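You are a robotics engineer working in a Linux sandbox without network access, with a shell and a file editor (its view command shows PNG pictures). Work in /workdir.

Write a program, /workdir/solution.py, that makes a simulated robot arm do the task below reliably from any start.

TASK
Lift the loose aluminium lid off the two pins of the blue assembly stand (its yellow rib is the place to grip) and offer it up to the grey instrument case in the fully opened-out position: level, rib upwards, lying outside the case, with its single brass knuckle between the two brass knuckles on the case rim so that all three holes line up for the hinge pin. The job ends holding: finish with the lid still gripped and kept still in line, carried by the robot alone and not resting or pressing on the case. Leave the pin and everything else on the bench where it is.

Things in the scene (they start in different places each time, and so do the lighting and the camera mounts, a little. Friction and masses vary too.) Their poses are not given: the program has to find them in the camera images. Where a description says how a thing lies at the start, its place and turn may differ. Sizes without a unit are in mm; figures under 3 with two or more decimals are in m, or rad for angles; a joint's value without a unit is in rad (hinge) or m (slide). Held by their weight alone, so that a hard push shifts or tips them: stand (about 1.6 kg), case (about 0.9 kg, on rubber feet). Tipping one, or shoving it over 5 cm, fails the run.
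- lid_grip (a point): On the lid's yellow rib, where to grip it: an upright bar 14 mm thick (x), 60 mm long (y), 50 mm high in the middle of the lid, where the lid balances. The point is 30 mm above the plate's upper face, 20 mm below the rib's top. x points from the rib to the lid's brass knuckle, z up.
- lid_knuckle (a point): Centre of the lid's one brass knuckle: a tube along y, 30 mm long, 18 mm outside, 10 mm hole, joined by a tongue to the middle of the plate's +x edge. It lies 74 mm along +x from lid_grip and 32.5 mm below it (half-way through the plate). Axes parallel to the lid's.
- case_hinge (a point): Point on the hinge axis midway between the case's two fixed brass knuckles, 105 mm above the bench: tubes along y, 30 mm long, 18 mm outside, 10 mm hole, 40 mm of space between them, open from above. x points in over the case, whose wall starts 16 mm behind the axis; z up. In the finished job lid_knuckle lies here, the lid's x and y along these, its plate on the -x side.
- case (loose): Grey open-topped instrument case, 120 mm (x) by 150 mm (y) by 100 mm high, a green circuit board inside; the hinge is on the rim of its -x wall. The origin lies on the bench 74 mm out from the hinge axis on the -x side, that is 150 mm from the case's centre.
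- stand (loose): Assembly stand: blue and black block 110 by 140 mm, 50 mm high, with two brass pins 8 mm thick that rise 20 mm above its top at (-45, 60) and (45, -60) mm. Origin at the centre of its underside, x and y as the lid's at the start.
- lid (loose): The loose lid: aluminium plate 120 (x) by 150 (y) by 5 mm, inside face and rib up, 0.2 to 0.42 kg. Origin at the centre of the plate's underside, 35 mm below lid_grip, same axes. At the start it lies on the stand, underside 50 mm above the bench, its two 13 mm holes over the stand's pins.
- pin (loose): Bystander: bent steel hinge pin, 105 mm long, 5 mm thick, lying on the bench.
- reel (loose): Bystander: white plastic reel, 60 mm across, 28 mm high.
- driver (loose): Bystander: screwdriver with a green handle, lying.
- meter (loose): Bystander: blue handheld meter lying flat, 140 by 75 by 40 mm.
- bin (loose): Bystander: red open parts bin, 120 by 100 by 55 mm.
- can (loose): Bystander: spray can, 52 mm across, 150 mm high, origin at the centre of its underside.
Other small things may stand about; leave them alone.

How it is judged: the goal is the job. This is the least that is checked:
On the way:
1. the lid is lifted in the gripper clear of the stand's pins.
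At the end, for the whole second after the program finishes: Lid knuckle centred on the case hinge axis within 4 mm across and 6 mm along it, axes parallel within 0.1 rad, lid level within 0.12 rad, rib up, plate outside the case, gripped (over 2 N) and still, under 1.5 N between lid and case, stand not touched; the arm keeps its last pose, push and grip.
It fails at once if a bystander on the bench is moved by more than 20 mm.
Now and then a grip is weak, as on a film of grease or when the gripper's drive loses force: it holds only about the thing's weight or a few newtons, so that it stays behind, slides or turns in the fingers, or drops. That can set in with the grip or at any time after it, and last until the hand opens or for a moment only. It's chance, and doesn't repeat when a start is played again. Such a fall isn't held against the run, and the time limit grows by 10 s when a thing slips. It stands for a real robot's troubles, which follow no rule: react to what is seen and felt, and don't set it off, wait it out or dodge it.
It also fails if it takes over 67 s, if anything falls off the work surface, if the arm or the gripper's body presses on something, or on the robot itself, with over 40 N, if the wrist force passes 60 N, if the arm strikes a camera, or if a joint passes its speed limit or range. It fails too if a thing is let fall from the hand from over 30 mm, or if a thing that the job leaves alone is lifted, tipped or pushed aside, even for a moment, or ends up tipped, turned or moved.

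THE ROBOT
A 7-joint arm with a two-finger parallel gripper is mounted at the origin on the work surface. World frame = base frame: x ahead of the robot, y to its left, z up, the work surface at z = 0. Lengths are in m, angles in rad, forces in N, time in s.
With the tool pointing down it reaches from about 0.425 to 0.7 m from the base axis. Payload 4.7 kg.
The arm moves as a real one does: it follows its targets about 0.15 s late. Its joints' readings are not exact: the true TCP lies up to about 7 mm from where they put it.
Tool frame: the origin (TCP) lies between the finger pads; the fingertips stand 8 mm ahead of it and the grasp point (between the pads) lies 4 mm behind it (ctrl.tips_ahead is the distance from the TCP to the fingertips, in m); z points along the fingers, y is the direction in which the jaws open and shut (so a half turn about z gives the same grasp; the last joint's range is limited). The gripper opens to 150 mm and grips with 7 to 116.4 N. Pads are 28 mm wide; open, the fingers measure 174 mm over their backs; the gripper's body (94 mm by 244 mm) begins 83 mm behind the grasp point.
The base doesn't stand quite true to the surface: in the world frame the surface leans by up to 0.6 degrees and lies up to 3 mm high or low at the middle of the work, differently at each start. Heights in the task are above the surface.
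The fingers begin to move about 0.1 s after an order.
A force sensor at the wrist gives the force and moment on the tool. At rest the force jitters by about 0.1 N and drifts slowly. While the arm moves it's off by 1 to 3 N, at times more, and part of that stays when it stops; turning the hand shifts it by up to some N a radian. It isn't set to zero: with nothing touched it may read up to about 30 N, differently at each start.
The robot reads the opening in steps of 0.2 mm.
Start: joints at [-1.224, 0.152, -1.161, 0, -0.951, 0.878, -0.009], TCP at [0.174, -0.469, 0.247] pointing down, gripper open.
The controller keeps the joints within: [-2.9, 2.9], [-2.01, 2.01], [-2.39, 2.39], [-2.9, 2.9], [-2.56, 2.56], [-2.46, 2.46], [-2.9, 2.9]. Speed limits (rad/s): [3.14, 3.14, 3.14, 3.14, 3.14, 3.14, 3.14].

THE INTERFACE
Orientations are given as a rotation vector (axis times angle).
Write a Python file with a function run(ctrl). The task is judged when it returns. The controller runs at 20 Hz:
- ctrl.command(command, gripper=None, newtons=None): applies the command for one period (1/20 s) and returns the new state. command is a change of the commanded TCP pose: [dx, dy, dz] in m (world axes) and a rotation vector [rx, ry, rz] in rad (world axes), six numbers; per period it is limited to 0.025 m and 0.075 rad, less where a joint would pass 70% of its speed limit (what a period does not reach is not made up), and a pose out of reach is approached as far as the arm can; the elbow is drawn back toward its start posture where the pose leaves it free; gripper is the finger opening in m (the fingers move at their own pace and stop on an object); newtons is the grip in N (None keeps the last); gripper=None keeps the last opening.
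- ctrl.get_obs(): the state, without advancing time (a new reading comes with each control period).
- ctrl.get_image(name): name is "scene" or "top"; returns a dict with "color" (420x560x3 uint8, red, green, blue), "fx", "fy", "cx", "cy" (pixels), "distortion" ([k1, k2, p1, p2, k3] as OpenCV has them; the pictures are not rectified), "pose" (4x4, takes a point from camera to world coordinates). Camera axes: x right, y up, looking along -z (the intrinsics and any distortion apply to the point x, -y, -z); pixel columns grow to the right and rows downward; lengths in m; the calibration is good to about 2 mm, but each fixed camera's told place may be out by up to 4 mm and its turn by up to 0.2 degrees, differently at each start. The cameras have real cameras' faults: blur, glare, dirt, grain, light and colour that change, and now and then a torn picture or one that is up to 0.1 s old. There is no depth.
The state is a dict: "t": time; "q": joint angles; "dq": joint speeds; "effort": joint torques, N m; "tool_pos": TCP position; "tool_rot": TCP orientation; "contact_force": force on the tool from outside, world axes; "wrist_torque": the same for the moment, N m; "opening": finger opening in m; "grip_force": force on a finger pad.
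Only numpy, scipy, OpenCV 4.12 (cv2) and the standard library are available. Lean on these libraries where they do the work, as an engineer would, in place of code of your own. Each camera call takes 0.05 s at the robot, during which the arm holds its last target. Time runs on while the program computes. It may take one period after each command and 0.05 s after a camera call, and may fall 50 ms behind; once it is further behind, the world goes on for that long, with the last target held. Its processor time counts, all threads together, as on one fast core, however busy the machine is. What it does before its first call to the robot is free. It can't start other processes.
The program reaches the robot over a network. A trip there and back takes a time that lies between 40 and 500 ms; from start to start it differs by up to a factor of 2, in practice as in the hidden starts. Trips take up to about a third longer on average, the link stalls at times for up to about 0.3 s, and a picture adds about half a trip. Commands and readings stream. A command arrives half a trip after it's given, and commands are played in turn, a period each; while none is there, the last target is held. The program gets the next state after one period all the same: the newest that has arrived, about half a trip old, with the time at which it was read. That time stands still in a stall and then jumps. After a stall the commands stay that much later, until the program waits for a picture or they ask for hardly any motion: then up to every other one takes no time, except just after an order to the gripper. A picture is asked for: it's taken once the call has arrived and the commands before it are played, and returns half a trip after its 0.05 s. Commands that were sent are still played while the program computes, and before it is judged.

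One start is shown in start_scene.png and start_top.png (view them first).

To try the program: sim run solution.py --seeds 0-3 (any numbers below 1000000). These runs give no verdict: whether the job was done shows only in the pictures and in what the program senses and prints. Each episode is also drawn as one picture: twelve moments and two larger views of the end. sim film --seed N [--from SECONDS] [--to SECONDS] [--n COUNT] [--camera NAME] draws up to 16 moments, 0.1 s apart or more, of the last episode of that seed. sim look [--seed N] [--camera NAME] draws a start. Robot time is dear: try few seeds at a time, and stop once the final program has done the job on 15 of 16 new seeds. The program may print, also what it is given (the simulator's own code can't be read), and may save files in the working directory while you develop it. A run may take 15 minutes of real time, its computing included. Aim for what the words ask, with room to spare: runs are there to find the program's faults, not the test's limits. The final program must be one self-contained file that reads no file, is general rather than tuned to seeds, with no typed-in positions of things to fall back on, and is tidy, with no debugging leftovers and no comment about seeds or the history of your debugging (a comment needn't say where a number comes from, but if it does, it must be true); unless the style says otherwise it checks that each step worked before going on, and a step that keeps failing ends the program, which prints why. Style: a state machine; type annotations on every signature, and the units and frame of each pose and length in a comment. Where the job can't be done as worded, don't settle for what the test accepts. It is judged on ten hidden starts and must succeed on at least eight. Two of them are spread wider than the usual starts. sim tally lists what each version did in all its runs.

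View /workdir/start_scene.png

View /workdir/start_top.png

```bash
cd /workdir; ls -la; sim --help; sim run --help; sim look --help; sim film --help; nproc; python3 -c "import cv2,scipy,numpy;print(cv2.__version__,scipy.__version__,numpy.__version__)"; python3 -c "import matplotlib"
```

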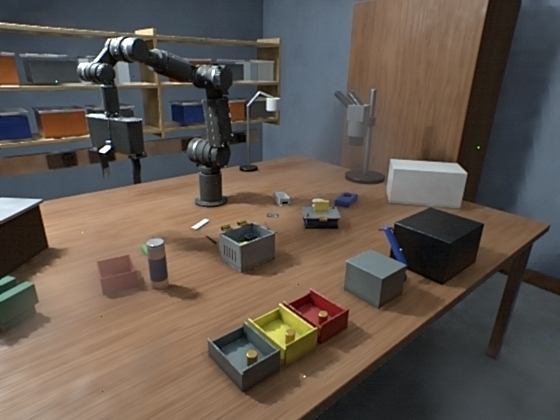

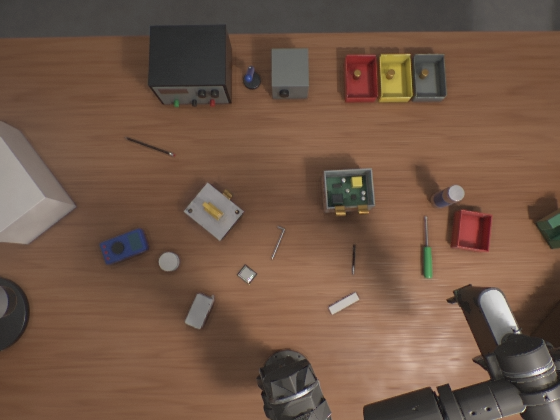

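```text
total 588
drwxr-xr-x  3 agent agent   4096 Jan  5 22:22 .
drwxr-xr-x 23 root  root    4096 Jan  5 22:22 ..
drwxr-xr-x  2 agent agent   4096 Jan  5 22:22 pics
-rw-r--r--  1 agent agent 306094 Jan  1  1970 start_scene.png
-rw-r--r--  1 agent agent 281056 Jan  1  1970 start_top.png
usage: sim [-h] {run,look,film,tally} ...

positional arguments:
  {run,look,film,tally}

options:
  -h, --help            show this help message and exit
usage: sim run [-h] [--seeds SEEDS] [--film] program

positional arguments:
  program

options:
  -h, --help     show this help message and exit
  --seeds SEEDS
  --film
usage: sim look [-h] [--seed SEED] [--camera CAMERA]

options:
  -h, --help       show this help message and exit
  --seed SEED
  --camera CAMERA
usage: sim film [-h] [--seed SEED] [--from START] [--to STOP] [--n N]
                [--camera CAMERA]

options:
  -h, --help       show this help message and exit
  --seed SEED
  --from START
  --to STOP
  --n N
  --camera CAMERA
4
4.12.0 1.16.1 2.3.5
Traceback (most recent call last):
  File "<string>", line 1, in <module>
    import matplotlib
ModuleNotFoundError: No module named 'matplotlib'
```

```bash
cd /workdir; mkdir -p data; cat > grab.py <<'E'
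import numpy as np, pickle, time, os
def run(ctrl):
    o=ctrl.get_obs(); print(o, ctrl.tips_ahead, [a for a in dir(ctrl) if not a.startswith('_')])
    d={'top':[],'scene':[]}
    for i in range(3):
        for n in d:
            d[n].append(ctrl.get_image(n)); print(n, ctrl.get_obs()['t'])
    for n in d: print({k:v for k,v in d[n][0].items() if k!='color'})
    name='data/g_%d.pkl'%int(abs(d['top'][0]['pose'][0][3])*1e7)
    print(name)
    pickle.dump(d,open(name,'wb'))
E
time sim run grab.py --seeds 0-7; ls pics data; sim look --seed 8
```

```text
seed 0: ran (3.29 s)
  peaks (forces smoothed over 0.04 s; joint_speed as a share of its limit): {'wrist_N': 4.51, 'joint_speed': 0.01}
  printed:
    {'t': 0.0, 'q': array([-1.22341971,  0.15902138, -1.17176762,  0.00445276, -0.95649567,
            0.87438564, -0.00933459]), 'dq': array([-0.00314855, -0.0149066 ,  0.01871798, -0.0021209 ,  0.00751915,
            0.03399865,  0.00056007]), 'effort': array([-6.68086823e-02, -2.82684133e+01,  2.29150906e+01, -8.92127835e-01,
            2.86600836e+00,  1.06228257e-01,  3.53989530e-03]), 'tool_pos': array([ 0.17475924, -0.46343815,  0.23741796]), 'tool_rot': array([-1.78270365, -2.56981322, -0.02365646]), 'contact_force': array([  5.48319054,  10.40662996, -17.42268025]), 'wrist_torque': array([ 0.35890712, -0.35546809, -0.10072197]), 'grip_force': 0.0, 'opening': 0.14996800000000002} 0.008 ['MotionError', 'command', 'get_image', 'get_obs', 'tips_ahead']
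    top 0.2417
    scene 0.5833
    top 0.9083
    scene 1.225
    top 1.5667
    scene 1.9
    {'fx': 404.2675, 'fy': 404.39000000000004, 'cx': 282.69666666666666, 'cy': 211.36083333333335, 'distortion': array([ 5.900e-03, -4.444e-02, -1.500e-04, -7.000e-05,  3.001e-02]), 'pose': array([[-0.00590308,  0.99012729, -0.1400468 ,  0.33243425],
           [-0.9999754 , -0.00637561, -0.0029257 , -0.01633861],
           [-0.0037897 ,  0.14002609,  0.99014056,  1.31128375],
           [ 0.        ,  0.        ,  0.        ,  1.        ]])}
    {'fx': 372.89000000000004, 'fy': 372.89000000000004, 'cx': 279.5, 'cy': 209.5, 'distortion': array([-0.05,  0.06,  0.  ,  0.  ,  0.  ]), 'pose': array([[ 0.64973021, -0.31204728,  0.69316459,  1.48975271],
           [ 0.76013502,  0.25862073, -0.59607891, -0.85262052],
           [ 0.00673807,  0.91418916,  0.40523177,  0.66741345],
           [ 0.        ,  0.        ,  0.        ,  1.        ]])}
    data/g_3324342.pkl
seed 1: ran (2.58 s)
  peaks (forces smoothed over 0.04 s; joint_speed as a share of its limit): {'wrist_N': 4.35, 'joint_speed': 0.01}
  printed:
    {'t': 0.0, 'q': array([-1.22974372,  0.15905887, -1.171714  ,  0.00446817, -0.95646562,
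            0.87407177, -0.00933521]), 'dq': array([ 0.0014975 , -0.01806746,  0.01668031,  0.00158932,  0.0038734 ,
            0.00671129,  0.00048052]), 'effort': array([ 2.43471967e-01, -2.83438444e+01,  2.28849999e+01, -8.42186615e-01,
            2.84583254e+00,  1.34409877e-01,  3.42643876e-03]), 'tool_pos': array([ 0.17187899, -0.46466574,  0.23742318]), 'tool_rot': array([-1.79101705, -2.56445506, -0.02341991]), 'contact_force': array([  1.51323402, -10.0151026 ,  -4.49521421]), 'wrist_torque': array([-0.12175775, -0.01766117, -0.01353827]), 'grip_force': 0.0, 'opening': 0.14996800000000002} 0.008 ['MotionError', 'command', 'get_image', 'get_obs', 'tips_ahead']
    top 0.1667
    scene 0.375
    top 0.5917
    scene 0.8083
    top 1.025
    scene 1.2333
    {'fx': 404.2675, 'fy': 404.39000000000004, 'cx': 282.69666666666666, 'cy': 211.36083333333335, 'distortion': array([ 5.900e-03, -4.444e-02, -1.500e-04, -7.000e-05,  3.001e-02]), 'pose': array([[-2.00672141e-02,  9.89950237e-01, -1.39985128e-01,
             3.28208991e-01],
           [-9.99796617e-01, -2.01506947e-02,  8.21142927e-04,
             1.50792393e-03],
           [-2.00790693e-03,  1.39973135e-01,  9.90153266e-01,
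             1.33261904e+00],
           [ 0.00000000e+00,  0.00000000e+00,  0.00000000e+00,
             1.00000000e+00]])}
    {'fx': 372.89000000000004, 'fy': 372.89000000000004, 'cx': 279.5, 'cy': 209.5, 'distortion': array([-0.05,  0.06,  0.  ,  0.  ,  0.  ]), 'pose': array([[ 0.65962624, -0.28629057,  0.69493232,  1.49676771],
           [ 0.75159084,  0.2486692 , -0.61096222, -0.87054602],
           [ 0.00210446,  0.92531148,  0.3792021 ,  0.62528084],
           [ 0.        ,  0.        ,  0.        ,  1.        ]])}
    data/g_3282089.pkl
seed 2: ran (2.96 s)
  peaks (forces smoothed over 0.04 s; joint_speed as a share of its limit): {'wrist_N': 4.32, 'joint_speed': 0.01}
  printed:
    {'t': 0.0, 'q': array([-1.22129288,  0.15903809, -1.17174439,  0.00448069, -0.95648271,
            0.87424968, -0.00933252]), 'dq': array([-0.00067807, -0.01559195,  0.01939198, -0.00431283,  0.00164882,
            0.0125793 ,  0.00031686]), 'effort': array([-1.36484665e-01, -2.82526266e+01,  2.29173287e+01, -9.03518870e-01,
            2.87222444e+00,  1.00319911e-01, -6.07431692e-04]), 'tool_pos': array([ 0.17577709, -0.46311908,  0.23741991]), 'tool_rot': array([-1.78003659, -2.57181637, -0.02352862]), 'contact_force': array([ -0.41114467,  -3.73896233, -14.97673141]), 'wrist_torque': array([-0.02623649,  0.22152495, -0.05553592]), 'grip_force': 0.0, 'opening': 0.14996800000000002} 0.008 ['MotionError', 'command', 'get_image', 'get_obs', 'tips_ahead']
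    top 0.2
    scene 0.475
    top 0.7583
    scene 1.0333
    top 1.3
    scene 1.5833
    {'fx': 404.2675, 'fy': 404.39000000000004, 'cx': 282.69666666666666, 'cy': 211.36083333333335, 'distortion': array([ 5.900e-03, -4.444e-02, -1.500e-04, -7.000e-05,  3.001e-02]), 'pose': array([[ 0.01477448,  0.98928395, -0.1452549 ,  0.32450426],
           [-0.99971531,  0.01733721,  0.0163929 ,  0.00943422],
           [ 0.01873554,  0.14497135,  0.98925845,  1.33356926],
           [ 0.        ,  0.        ,  0.        ,  1.        ]])}
    {'fx': 372.89000000000004, 'fy': 372.89000000000004, 'cx': 279.5, 'cy': 209.5, 'distortion': array([-0.05,  0.06,  0.  ,  0.  ,  0.  ]), 'pose': array([[ 0.64684569, -0.29711135,  0.70236422,  1.50842833],
           [ 0.76242477,  0.27282786, -0.58674818, -0.84889127],
           [-0.01729498,  0.91503541,  0.40300258,  0.65270231],
           [ 0.        ,  0.        ,  0.        ,  1.        ]])}
    data/g_3245042.pkl
seed 3: ran (2.66 s)
  peaks (forces smoothed over 0.04 s; joint_speed as a share of its limit): {'wrist_N': 4.03, 'joint_speed': 0.02}
  printed:
    {'t': 0.0, 'q': array([-1.21875607,  0.15910581, -1.17164419,  0.00446328, -0.95639301,
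            0.8746887 , -0.00927346]), 'dq': array([ 0.00303882, -0.01156634,  0.02269907, -0.0003899 ,  0.00479513,
            0.03291246, -0.00033113]), 'effort': array([-3.04882592e-01, -2.84672391e+01,  2.28454116e+01, -9.44429066e-01,
            2.79281265e+00,  2.31394610e-02,  4.44736352e-03]), 'tool_pos': array([ 0.17691546, -0.46259645,  0.23744088]), 'tool_rot': array([-1.77668874, -2.57377781, -0.02376214]), 'contact_force': array([4.9406141 , 0.05216691, 0.60208663]), 'wrist_torque': array([ 0.00401658, -0.06417931, -0.04479815]), 'grip_force': 0.0, 'opening': 0.14996800000000002} 0.008 ['MotionError', 'command', 'get_image', 'get_obs', 'tips_ahead']
    top 0.1667
    scene 0.3917
    top 0.6167
    scene 0.85
    top 1.075
    scene 1.3
    {'fx': 404.2675, 'fy': 404.39000000000004, 'cx': 282.69666666666666, 'cy': 211.36083333333335, 'distortion': array([ 5.900e-03, -4.444e-02, -1.500e-04, -7.000e-05,  3.001e-02]), 'pose': array([[ 0.02329211,  0.99175266, -0.12603226,  0.32687571],
           [-0.99967643,  0.02181586, -0.01308103, -0.0020727 ],
           [-0.01022364,  0.12629616,  0.9919399 ,  1.33170625],
           [ 0.        ,  0.        ,  0.        ,  1.        ]])}
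    {'fx': 372.89000000000004, 'fy': 372.89000000000004, 'cx': 279.5, 'cy': 209.5, 'distortion': array([-0.05,  0.06,  0.  ,  0.  ,  0.  ]), 'pose': array([[ 0.64750451, -0.31585829,  0.69352106,  1.50159794],
           [ 0.76205594,  0.26485952, -0.59086393, -0.86214082],
           [ 0.00294362,  0.9110889 ,  0.41219942,  0.66368673],
           [ 0.        ,  0.        ,  0.        ,  1.        ]])}
    data/g_3268757.pkl
seed 4: ran (2.82 s)
  peaks (forces smoothed over 0.04 s; joint_speed as a share of its limit): {'wrist_N': 4.02, 'joint_speed': 0.01}
  printed:
    {'t': 0.0, 'q': array([-1.2297808 ,  0.15908992, -1.17164813,  0.00444601, -0.95643369,
            0.87502527, -0.00934329]), 'dq': array([-0.00103016, -0.01584388,  0.01801886, -0.00360514,  0.00223435,
            0.01844166,  0.00040621]), 'effort': array([ 1.89394342e-01, -2.83774738e+01,  2.28567975e+01, -8.55470168e-01,
            2.82272299e+00,  1.60370823e-01, -1.81073910e-03]), 'tool_pos': array([ 0.17175146, -0.46439135,  0.23744628]), 'tool_rot': array([-1.79063475, -2.56381913, -0.02419209]), 'contact_force': array([-12.37776618,  -1.10077825,  -3.70642315]), 'wrist_torque': array([-0.00453882,  0.40838921, -0.07852289]), 'grip_force': 0.0, 'opening': 0.14996800000000002} 0.008 ['MotionError', 'command', 'get_image', 'get_obs', 'tips_ahead']
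    top 0.1833
    scene 0.4417
    top 0.6917
    scene 0.95
    top 1.2
    scene 1.45
    {'fx': 404.2675, 'fy': 404.39000000000004, 'cx': 282.69666666666666, 'cy': 211.36083333333335, 'distortion': array([ 5.900e-03, -4.444e-02, -1.500e-04, -7.000e-05,  3.001e-02]), 'pose': array([[ 0.01316666,  0.98942351, -0.14445679,  0.32568319],
           [-0.99985516,  0.01146965, -0.01257409, -0.00967452],
           [-0.01078423,  0.14460143,  0.98943121,  1.33960073],
           [ 0.        ,  0.        ,  0.        ,  1.        ]])}
    {'fx': 372.89000000000004, 'fy': 372.89000000000004, 'cx': 279.5, 'cy': 209.5, 'distortion': array([-0.05,  0.06,  0.  ,  0.  ,  0.  ]), 'pose': array([[ 0.64303808, -0.28802181,  0.70960938,  1.50979806],
           [ 0.76567836,  0.26048255, -0.58812031, -0.83339159],
           [-0.01544939,  0.92151629,  0.38803226,  0.65497969],
           [ 0.        ,  0.        ,  0.        ,  1.        ]])}
    data/g_3256831.pkl
seed 5: ran (2.91 s)
  peaks (forces smoothed over 0.04 s; joint_speed as a share of its limit): {'wrist_N': 4.29, 'joint_speed': 0.01}
  printed:
    {'t': 0.0, 'q': array([-1.22216853,  0.15903484, -1.17173944,  0.00446484, -0.95646204,
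            0.87581381, -0.00934129]), 'dq': array([-0.00270793, -0.01691969,  0.01859782, -0.00283127,  0.00331901,
            0.01359888, -0.00074896]), 'effort': array([-1.01539844e-01, -2.82481324e+01,  2.29462980e+01, -9.00640960e-01,
            2.86095020e+00, -3.98748240e-02,  5.25918951e-03]), 'tool_pos': array([ 0.17517887, -0.46276497,  0.23743685]), 'tool_rot': array([-1.78043059, -2.57000295, -0.02489426]), 'contact_force': array([  2.3264398 , -12.2202887 ,  -2.40930471]), 'wrist_torque': array([-0.67834769, -0.19782629,  0.35884409]), 'grip_force': 0.0, 'opening': 0.14996800000000002} 0.008 ['MotionError', 'command', 'get_image', 'get_obs', 'tips_ahead']
    top 0.1917
    scene 0.4667
    top 0.7417
    scene 1.0
    top 1.2667
    scene 1.5417
    {'fx': 404.2675, 'fy': 404.39000000000004, 'cx': 282.69666666666666, 'cy': 211.36083333333335, 'distortion': array([ 5.900e-03, -4.444e-02, -1.500e-04, -7.000e-05,  3.001e-02]), 'pose': array([[-0.01477188,  0.99066732, -0.13549927,  0.32633488],
           [-0.99986708, -0.01370001,  0.00883962,  0.00191155],
           [ 0.00690078,  0.13561184,  0.99073801,  1.3218741 ],
           [ 0.        ,  0.        ,  0.        ,  1.        ]])}
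    {'fx': 372.89000000000004, 'fy': 372.89000000000004, 'cx': 279.5, 'cy': 209.5, 'distortion': array([-0.05,  0.06,  0.  ,  0.  ,  0.  ]), 'pose': array([[ 0.65105048, -0.31200683,  0.69194292,  1.49513011],
           [ 0.75858864,  0.23622288, -0.60724133, -0.86796371],
           [ 0.02601069,  0.9202448 ,  0.39047786,  0.64786054],
           [ 0.        ,  0.        ,  0.        ,  1.        ]])}
    data/g_3263348.pkl
seed 6: ran (3.22 s)
  peaks (forces smoothed over 0.04 s; joint_speed as a share of its limit): {'wrist_N': 4.52, 'joint_speed': 0.01}
  printed:
    {'t': 0.0, 'q': array([-1.2297438 ,  0.15902535, -1.17176266,  0.00445006, -0.95647442,
            0.87408204, -0.00933872]), 'dq': array([ 2.50268256e-03, -1.46906907e-02,  2.00542783e-02,  8.65248348e-04,
            4.73331339e-03,  3.39084541e-02,  2.69372156e-06]), 'effort': array([ 1.81146042e-01, -2.83553152e+01,  2.29038339e+01, -8.53088690e-01,
            2.83149551e+00, -1.48505374e-02,  6.92651038e-04]), 'tool_pos': array([ 0.17186351, -0.46464587,  0.23741775]), 'tool_rot': array([-1.79099658, -2.5644229 , -0.0234284 ]), 'contact_force': array([-5.37771677, 13.89053851,  1.53535112]), 'wrist_torque': array([0.39753961, 0.10805751, 0.41554291]), 'grip_force': 0.0, 'opening': 0.14996800000000002} 0.008 ['MotionError', 'command', 'get_image', 'get_obs', 'tips_ahead']
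    top 0.225
    scene 0.5417
    top 0.8667
    scene 1.1833
    top 1.5083
    scene 1.825
    {'fx': 404.2675, 'fy': 404.39000000000004, 'cx': 282.69666666666666, 'cy': 211.36083333333335, 'distortion': array([ 5.900e-03, -4.444e-02, -1.500e-04, -7.000e-05,  3.001e-02]), 'pose': array([[ 1.18998066e-02,  9.92996185e-01, -1.17545612e-01,
             3.63587188e-01],
           [-9.99929100e-01,  1.18685607e-02, -9.65816060e-04,
            -1.55290063e-02],
           [ 4.36045574e-04,  1.17548771e-01,  9.93067015e-01,
             1.32699308e+00],
           [ 0.00000000e+00,  0.00000000e+00,  0.00000000e+00,
             1.00000000e+00]])}
    {'fx': 372.89000000000004, 'fy': 372.89000000000004, 'cx': 279.5, 'cy': 209.5, 'distortion': array([-0.05,  0.06,  0.  ,  0.  ,  0.  ]), 'pose': array([[ 6.54946856e-01, -2.98861644e-01,  6.94065078e-01,
             1.49553000e+00],
           [ 7.55674915e-01,  2.59264247e-01, -6.01446152e-01,
            -8.57523231e-01],
           [-1.97073890e-04,  9.18402835e-01,  3.95646551e-01,
             6.56303751e-01],
           [ 0.00000000e+00,  0.00000000e+00,  0.00000000e+00,
             1.00000000e+00]])}
    data/g_3635871.pkl
seed 7: ran (2.77 s)
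  peaks (forces smoothed over 0.04 s; joint_speed as a share of its limit): {'wrist_N': 4.23, 'joint_speed': 0.01}
  printed:
    {'t': 0.0, 'q': array([-1.21878371,  0.15905526, -1.17173525,  0.00444672, -0.9563805 ,
            0.87468095, -0.00929476]), 'dq': array([ 0.00283077, -0.01597026,  0.01834413, -0.00100587,  0.00092552,
            0.01216795, -0.00067535]), 'effort': array([-2.27482983e-01, -2.83154596e+01,  2.29212824e+01, -9.16280817e-01,
            2.85805161e+00, -3.55173198e-02,  3.92618385e-03]), 'tool_pos': array([ 0.17688806, -0.46258247,  0.23742675]), 'tool_rot': array([-1.77668793, -2.57374752, -0.02376028]), 'contact_force': array([ 2.92756346, -9.74767284,  1.06366519]), 'wrist_torque': array([-0.21945208, -0.05219874,  0.10066914]), 'grip_force': 0.0, 'opening': 0.14996800000000002} 0.008 ['MotionError', 'command', 'get_image', 'get_obs', 'tips_ahead']
    top 0.175
    scene 0.425
    top 0.675
    scene 0.9167
    top 1.1583
    scene 1.4
    {'fx': 404.2675, 'fy': 404.39000000000004, 'cx': 282.69666666666666, 'cy': 211.36083333333335, 'distortion': array([ 5.900e-03, -4.444e-02, -1.500e-04, -7.000e-05,  3.001e-02]), 'pose': array([[ 0.02877413,  0.98752959, -0.15478165,  0.30831408],
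           [-0.99940102,  0.02544349, -0.02345689, -0.01827109],
           [-0.01922619,  0.15536389,  0.9876702 ,  1.31522457],
           [ 0.        ,  0.        ,  0.        ,  1.        ]])}
    {'fx': 372.89000000000004, 'fy': 372.89000000000004, 'cx': 279.5, 'cy': 209.5, 'distortion': array([-0.05,  0.06,  0.  ,  0.  ,  0.  ]), 'pose': array([[ 0.66627458, -0.2784202 ,  0.69178058,  1.48145315],
           [ 0.74549158,  0.27096213, -0.60895141, -0.87285586],
           [-0.01790197,  0.92144545,  0.38809509,  0.63082095],
           [ 0.        ,  0.        ,  0.        ,  1.        ]])}
    data/g_3083140.pkl
8 run
data:
g_3083140.pkl
g_3245042.pkl
g_3256831.pkl
g_3263348.pkl
g_3268757.pkl
g_3282089.pkl
g_3324342.pkl
g_3635871.pkl

pics:
picture: /workdir/pics/look_1.png

real	0m15.037s
user	0m0.033s
sys	0m0.000s
```

```bash
cd /workdir; i=0; for n in 3324342 3282089 3245042 3268757 3256831 3263348 3635871 3083140; do mv data/g_$n.pkl data/s$i.pkl; i=$((i+1)); done
cat > m.py <<'E'
import pickle,cv2,numpy as np
for n in ['top','scene']:
    ims=[pickle.load(open(f'data/s{i}.pkl','rb'))[n][0]['color'] for i in range(8)]
    ims.append(ims[0]*0)
    cv2.imwrite(f'pics/all_{n}.png',np.vstack([np.hstack(ims[i*3:i*3+3]) for i in range(3)])[...,::-1])
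E
python3 m.py
```

View /workdir/pics/all_top.png

View /workdir/pics/all_scene.png

View /workdir/pics/look_1.png

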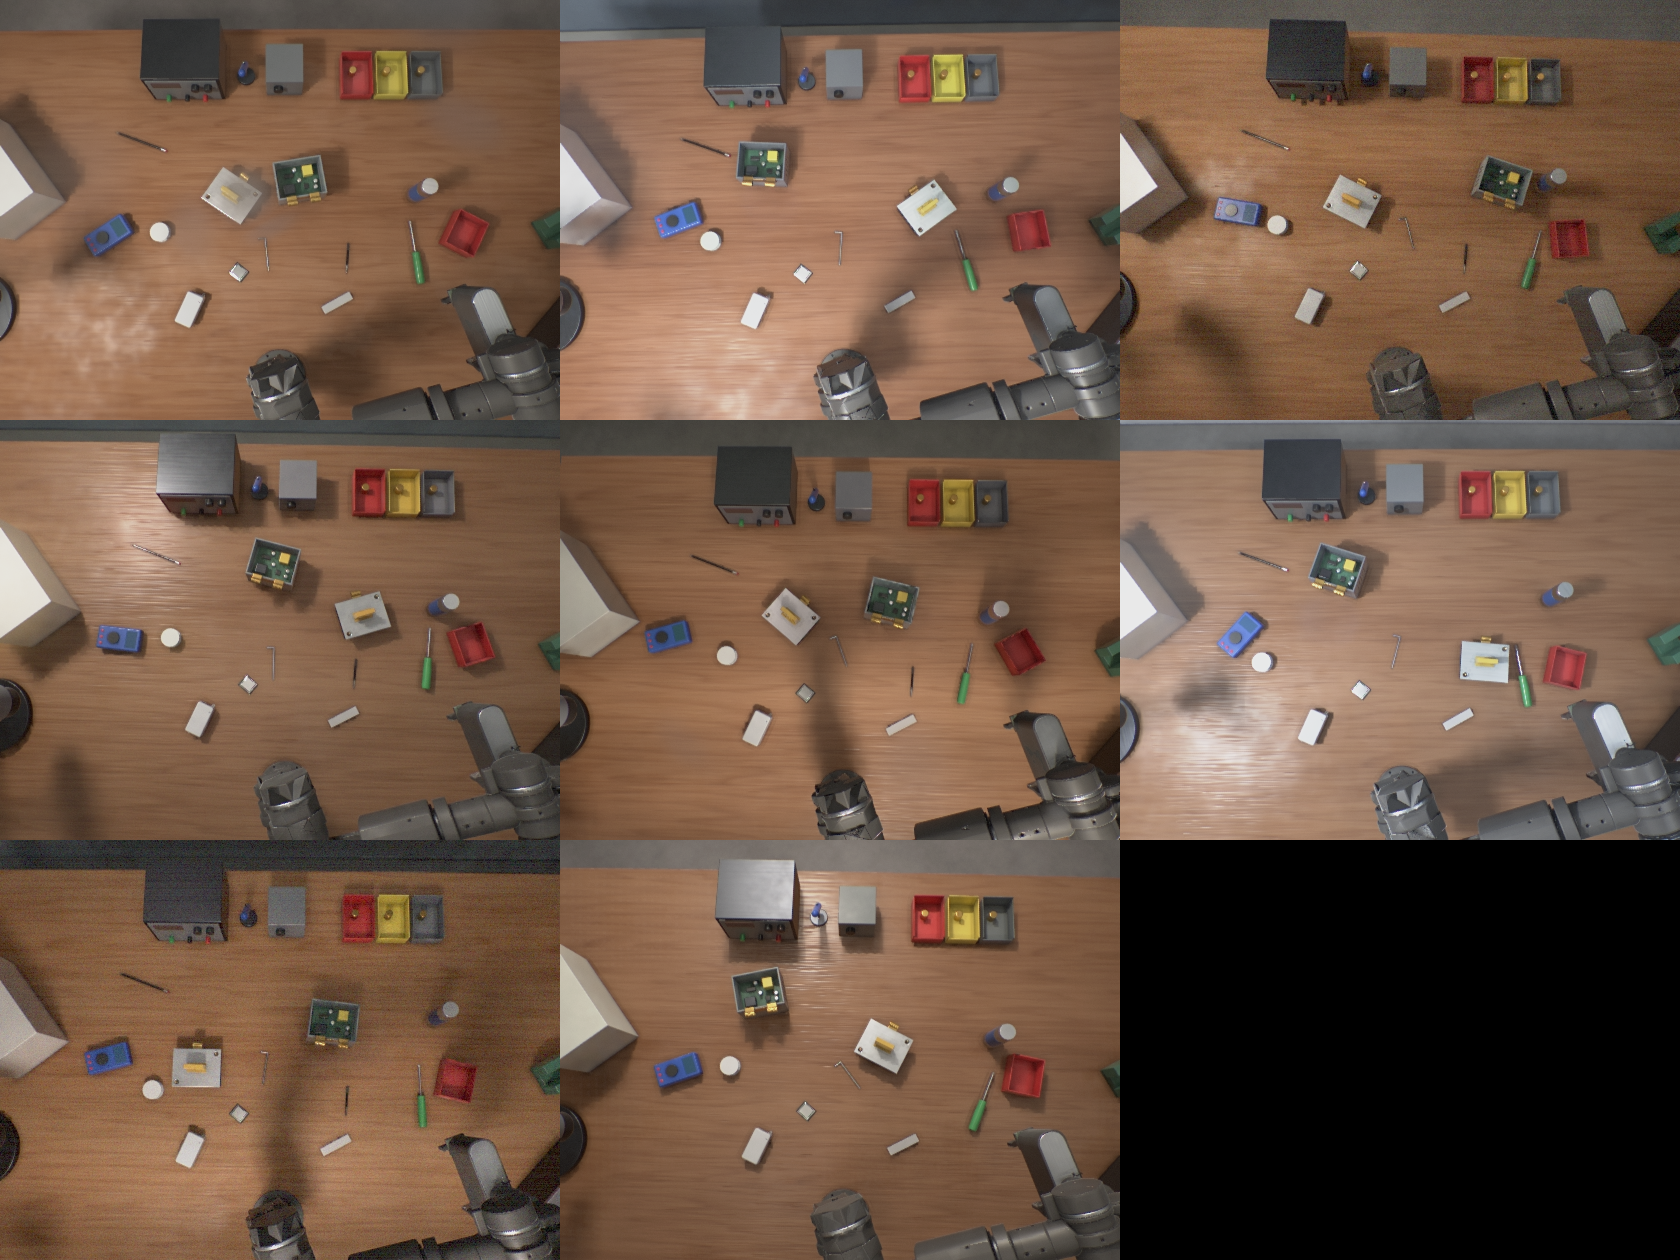

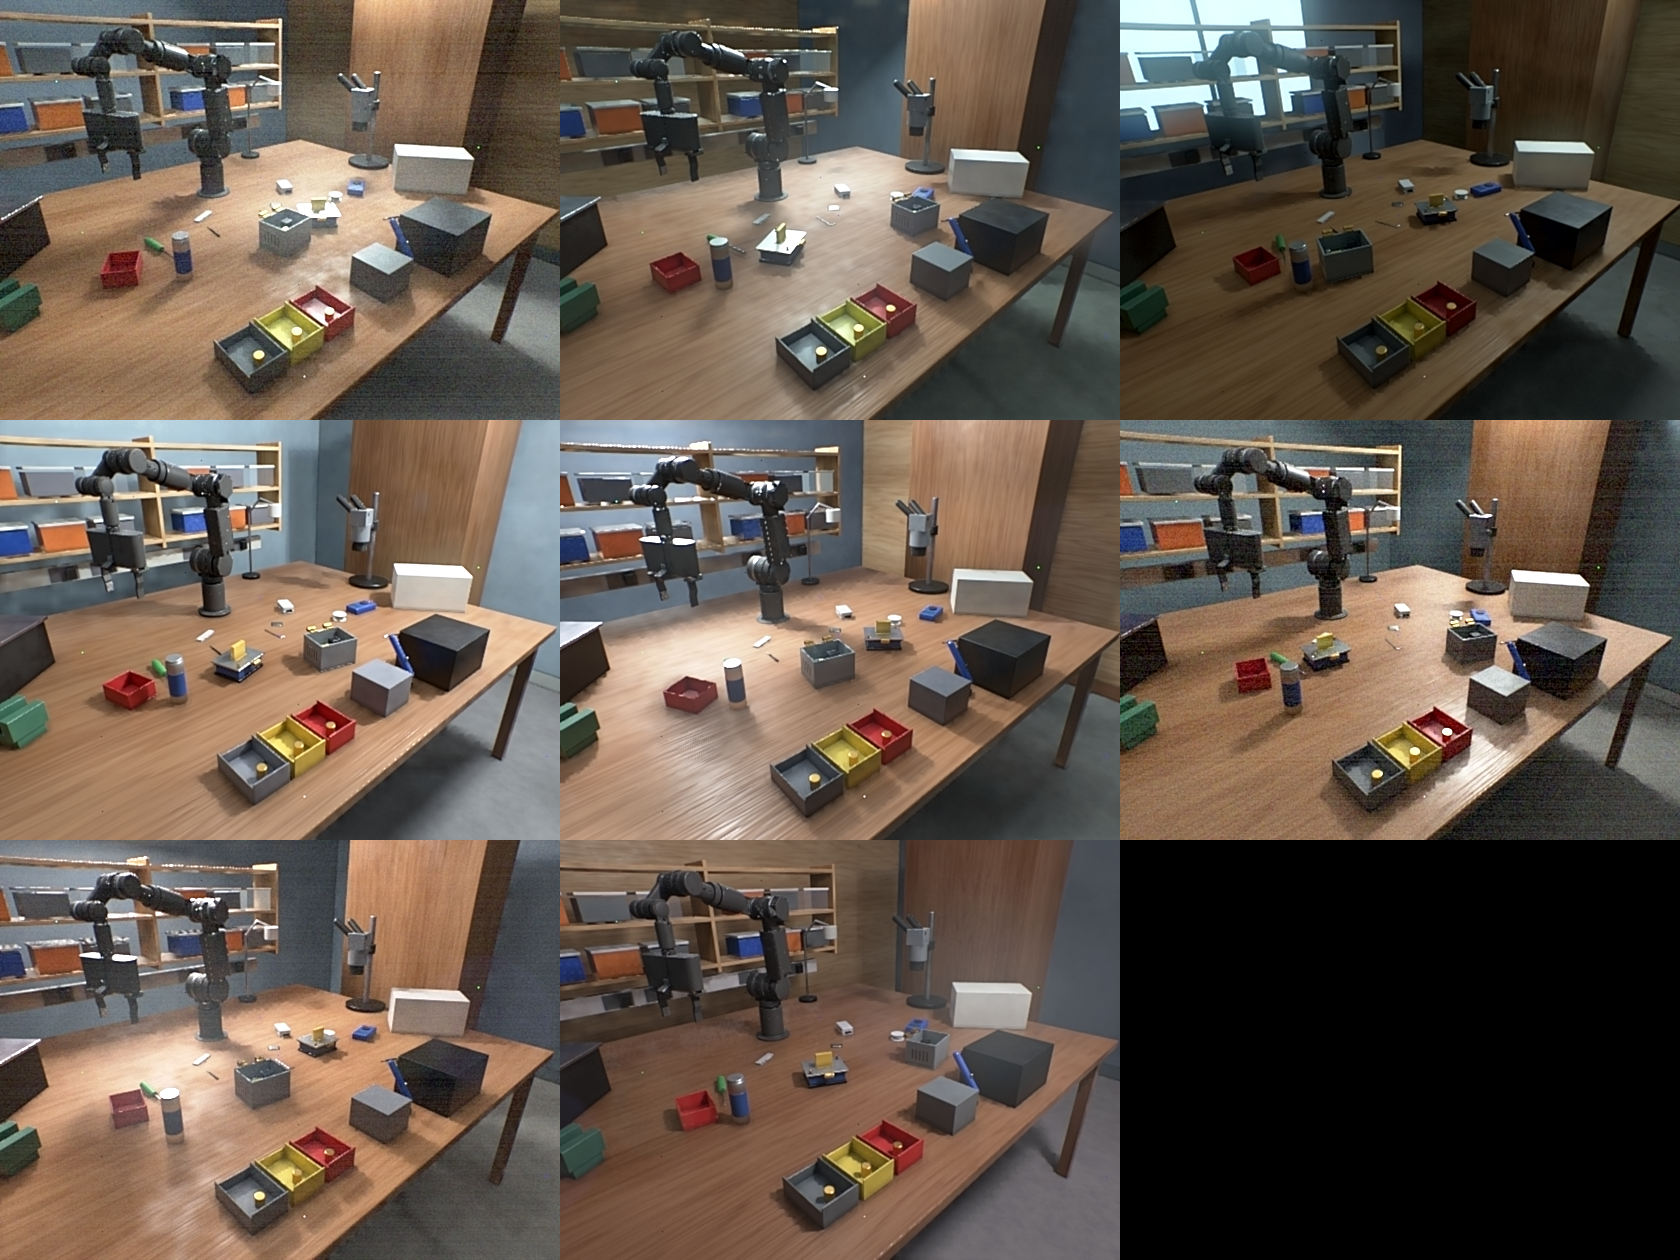

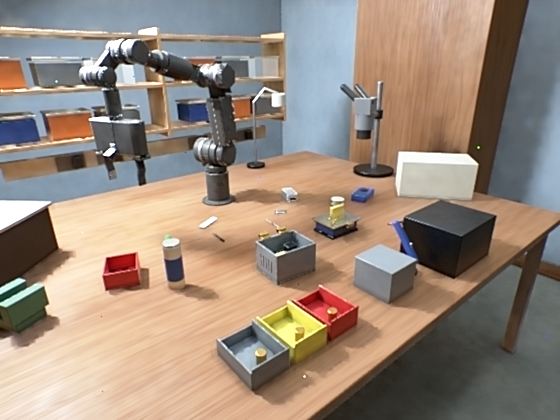

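```bash
cd /workdir; cat > util.py <<'E'
import pickle,cv2,numpy as np
def load(i,n):
    d=pickle.load(open(f'data/s{i}.pkl','rb'))[n]
    c=dict(d[0]); c['color']=np.mean([x['color'] for x in d],0).astype(np.uint8); return c
def K(c): return np.array([[c['fx'],0,c['cx']],[0,c['fy'],c['cy']],[0,0,1]])
def proj(c,P):
    P=np.asarray(P,float).reshape(-1,3);T=c['pose'];q=(P-T[:3,3])@T[:3,:3]*[1,-1,-1]
    return cv2.projectPoints(q,np.zeros(3),np.zeros(3),K(c),c['distortion'])[0].reshape(-1,2)
def back(c,uv,z):
    n=cv2.undistortPoints(np.array(uv,float).reshape(1,1,2),K(c),c['distortion']).ravel()
    d=c['pose'][:3,:3]@[n[0],-n[1],-1];o=c['pose'][:3,3];return o+d*(z-o[2])/d[2]
def crop(im,uv,r,s):
    M=np.array([[1/s,0,uv[0]-r],[0,1/s,uv[1]-r]])
    return cv2.warpAffine(im,M,(2*r*s,2*r*s),flags=cv2.INTER_CUBIC|cv2.WARP_INVERSE_MAP)
E
cat > m.py <<'E'
from util import *
L=[(232,194),(366,207),(232,201),(363,196),(230,196),(365,241),(197,227),(324,207)]
C=[(300,179),(202,164),(382,183),(273,143),(331,181),(217,149),(333,182),(199,152)]
for nm,A,z in(('lid',L,.055),('case',C,.1)):
  t=[];s=[]
  for i in range(8):
    a=load(i,'top');b=load(i,'scene');p=back(a,A[i],z);print(nm,i,p.round(3))
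    t.append(crop(a['color'],A[i],38,6));s.append(crop(b['color'],proj(b,p)[0],38,6))
  cv2.imwrite(f'pics/z_{nm}.png',np.vstack([np.hstack(t[:4]),np.hstack(t[4:]),np.hstack(s[:4]),np.hstack(s[4:])])[...,::-1])
E
python3 m.py
```

View /workdir/pics/z_lid.png

View /workdir/pics/z_case.png

```text
lid 0 [0.567 0.147 0.055]
lid 1 [ 0.517 -0.266  0.055]
lid 2 [0.543 0.151 0.055]
lid 3 [ 0.544 -0.24   0.055]
lid 4 [0.561 0.178 0.055]
lid 5 [ 0.402 -0.266  0.055]
lid 6 [0.461 0.255 0.055]
lid 7 [ 0.523 -0.118  0.055]
case 0 [ 0.603 -0.066  0.1  ]
case 1 [0.657 0.25  0.1  ]
case 2 [ 0.601 -0.321  0.1  ]
case 3 [0.699 0.05  0.1  ]
case 4 [ 0.604 -0.144  0.1  ]
case 5 [0.692 0.193 0.1  ]
case 6 [ 0.602 -0.168  0.1  ]
case 7 [0.68  0.278 0.1  ]
```

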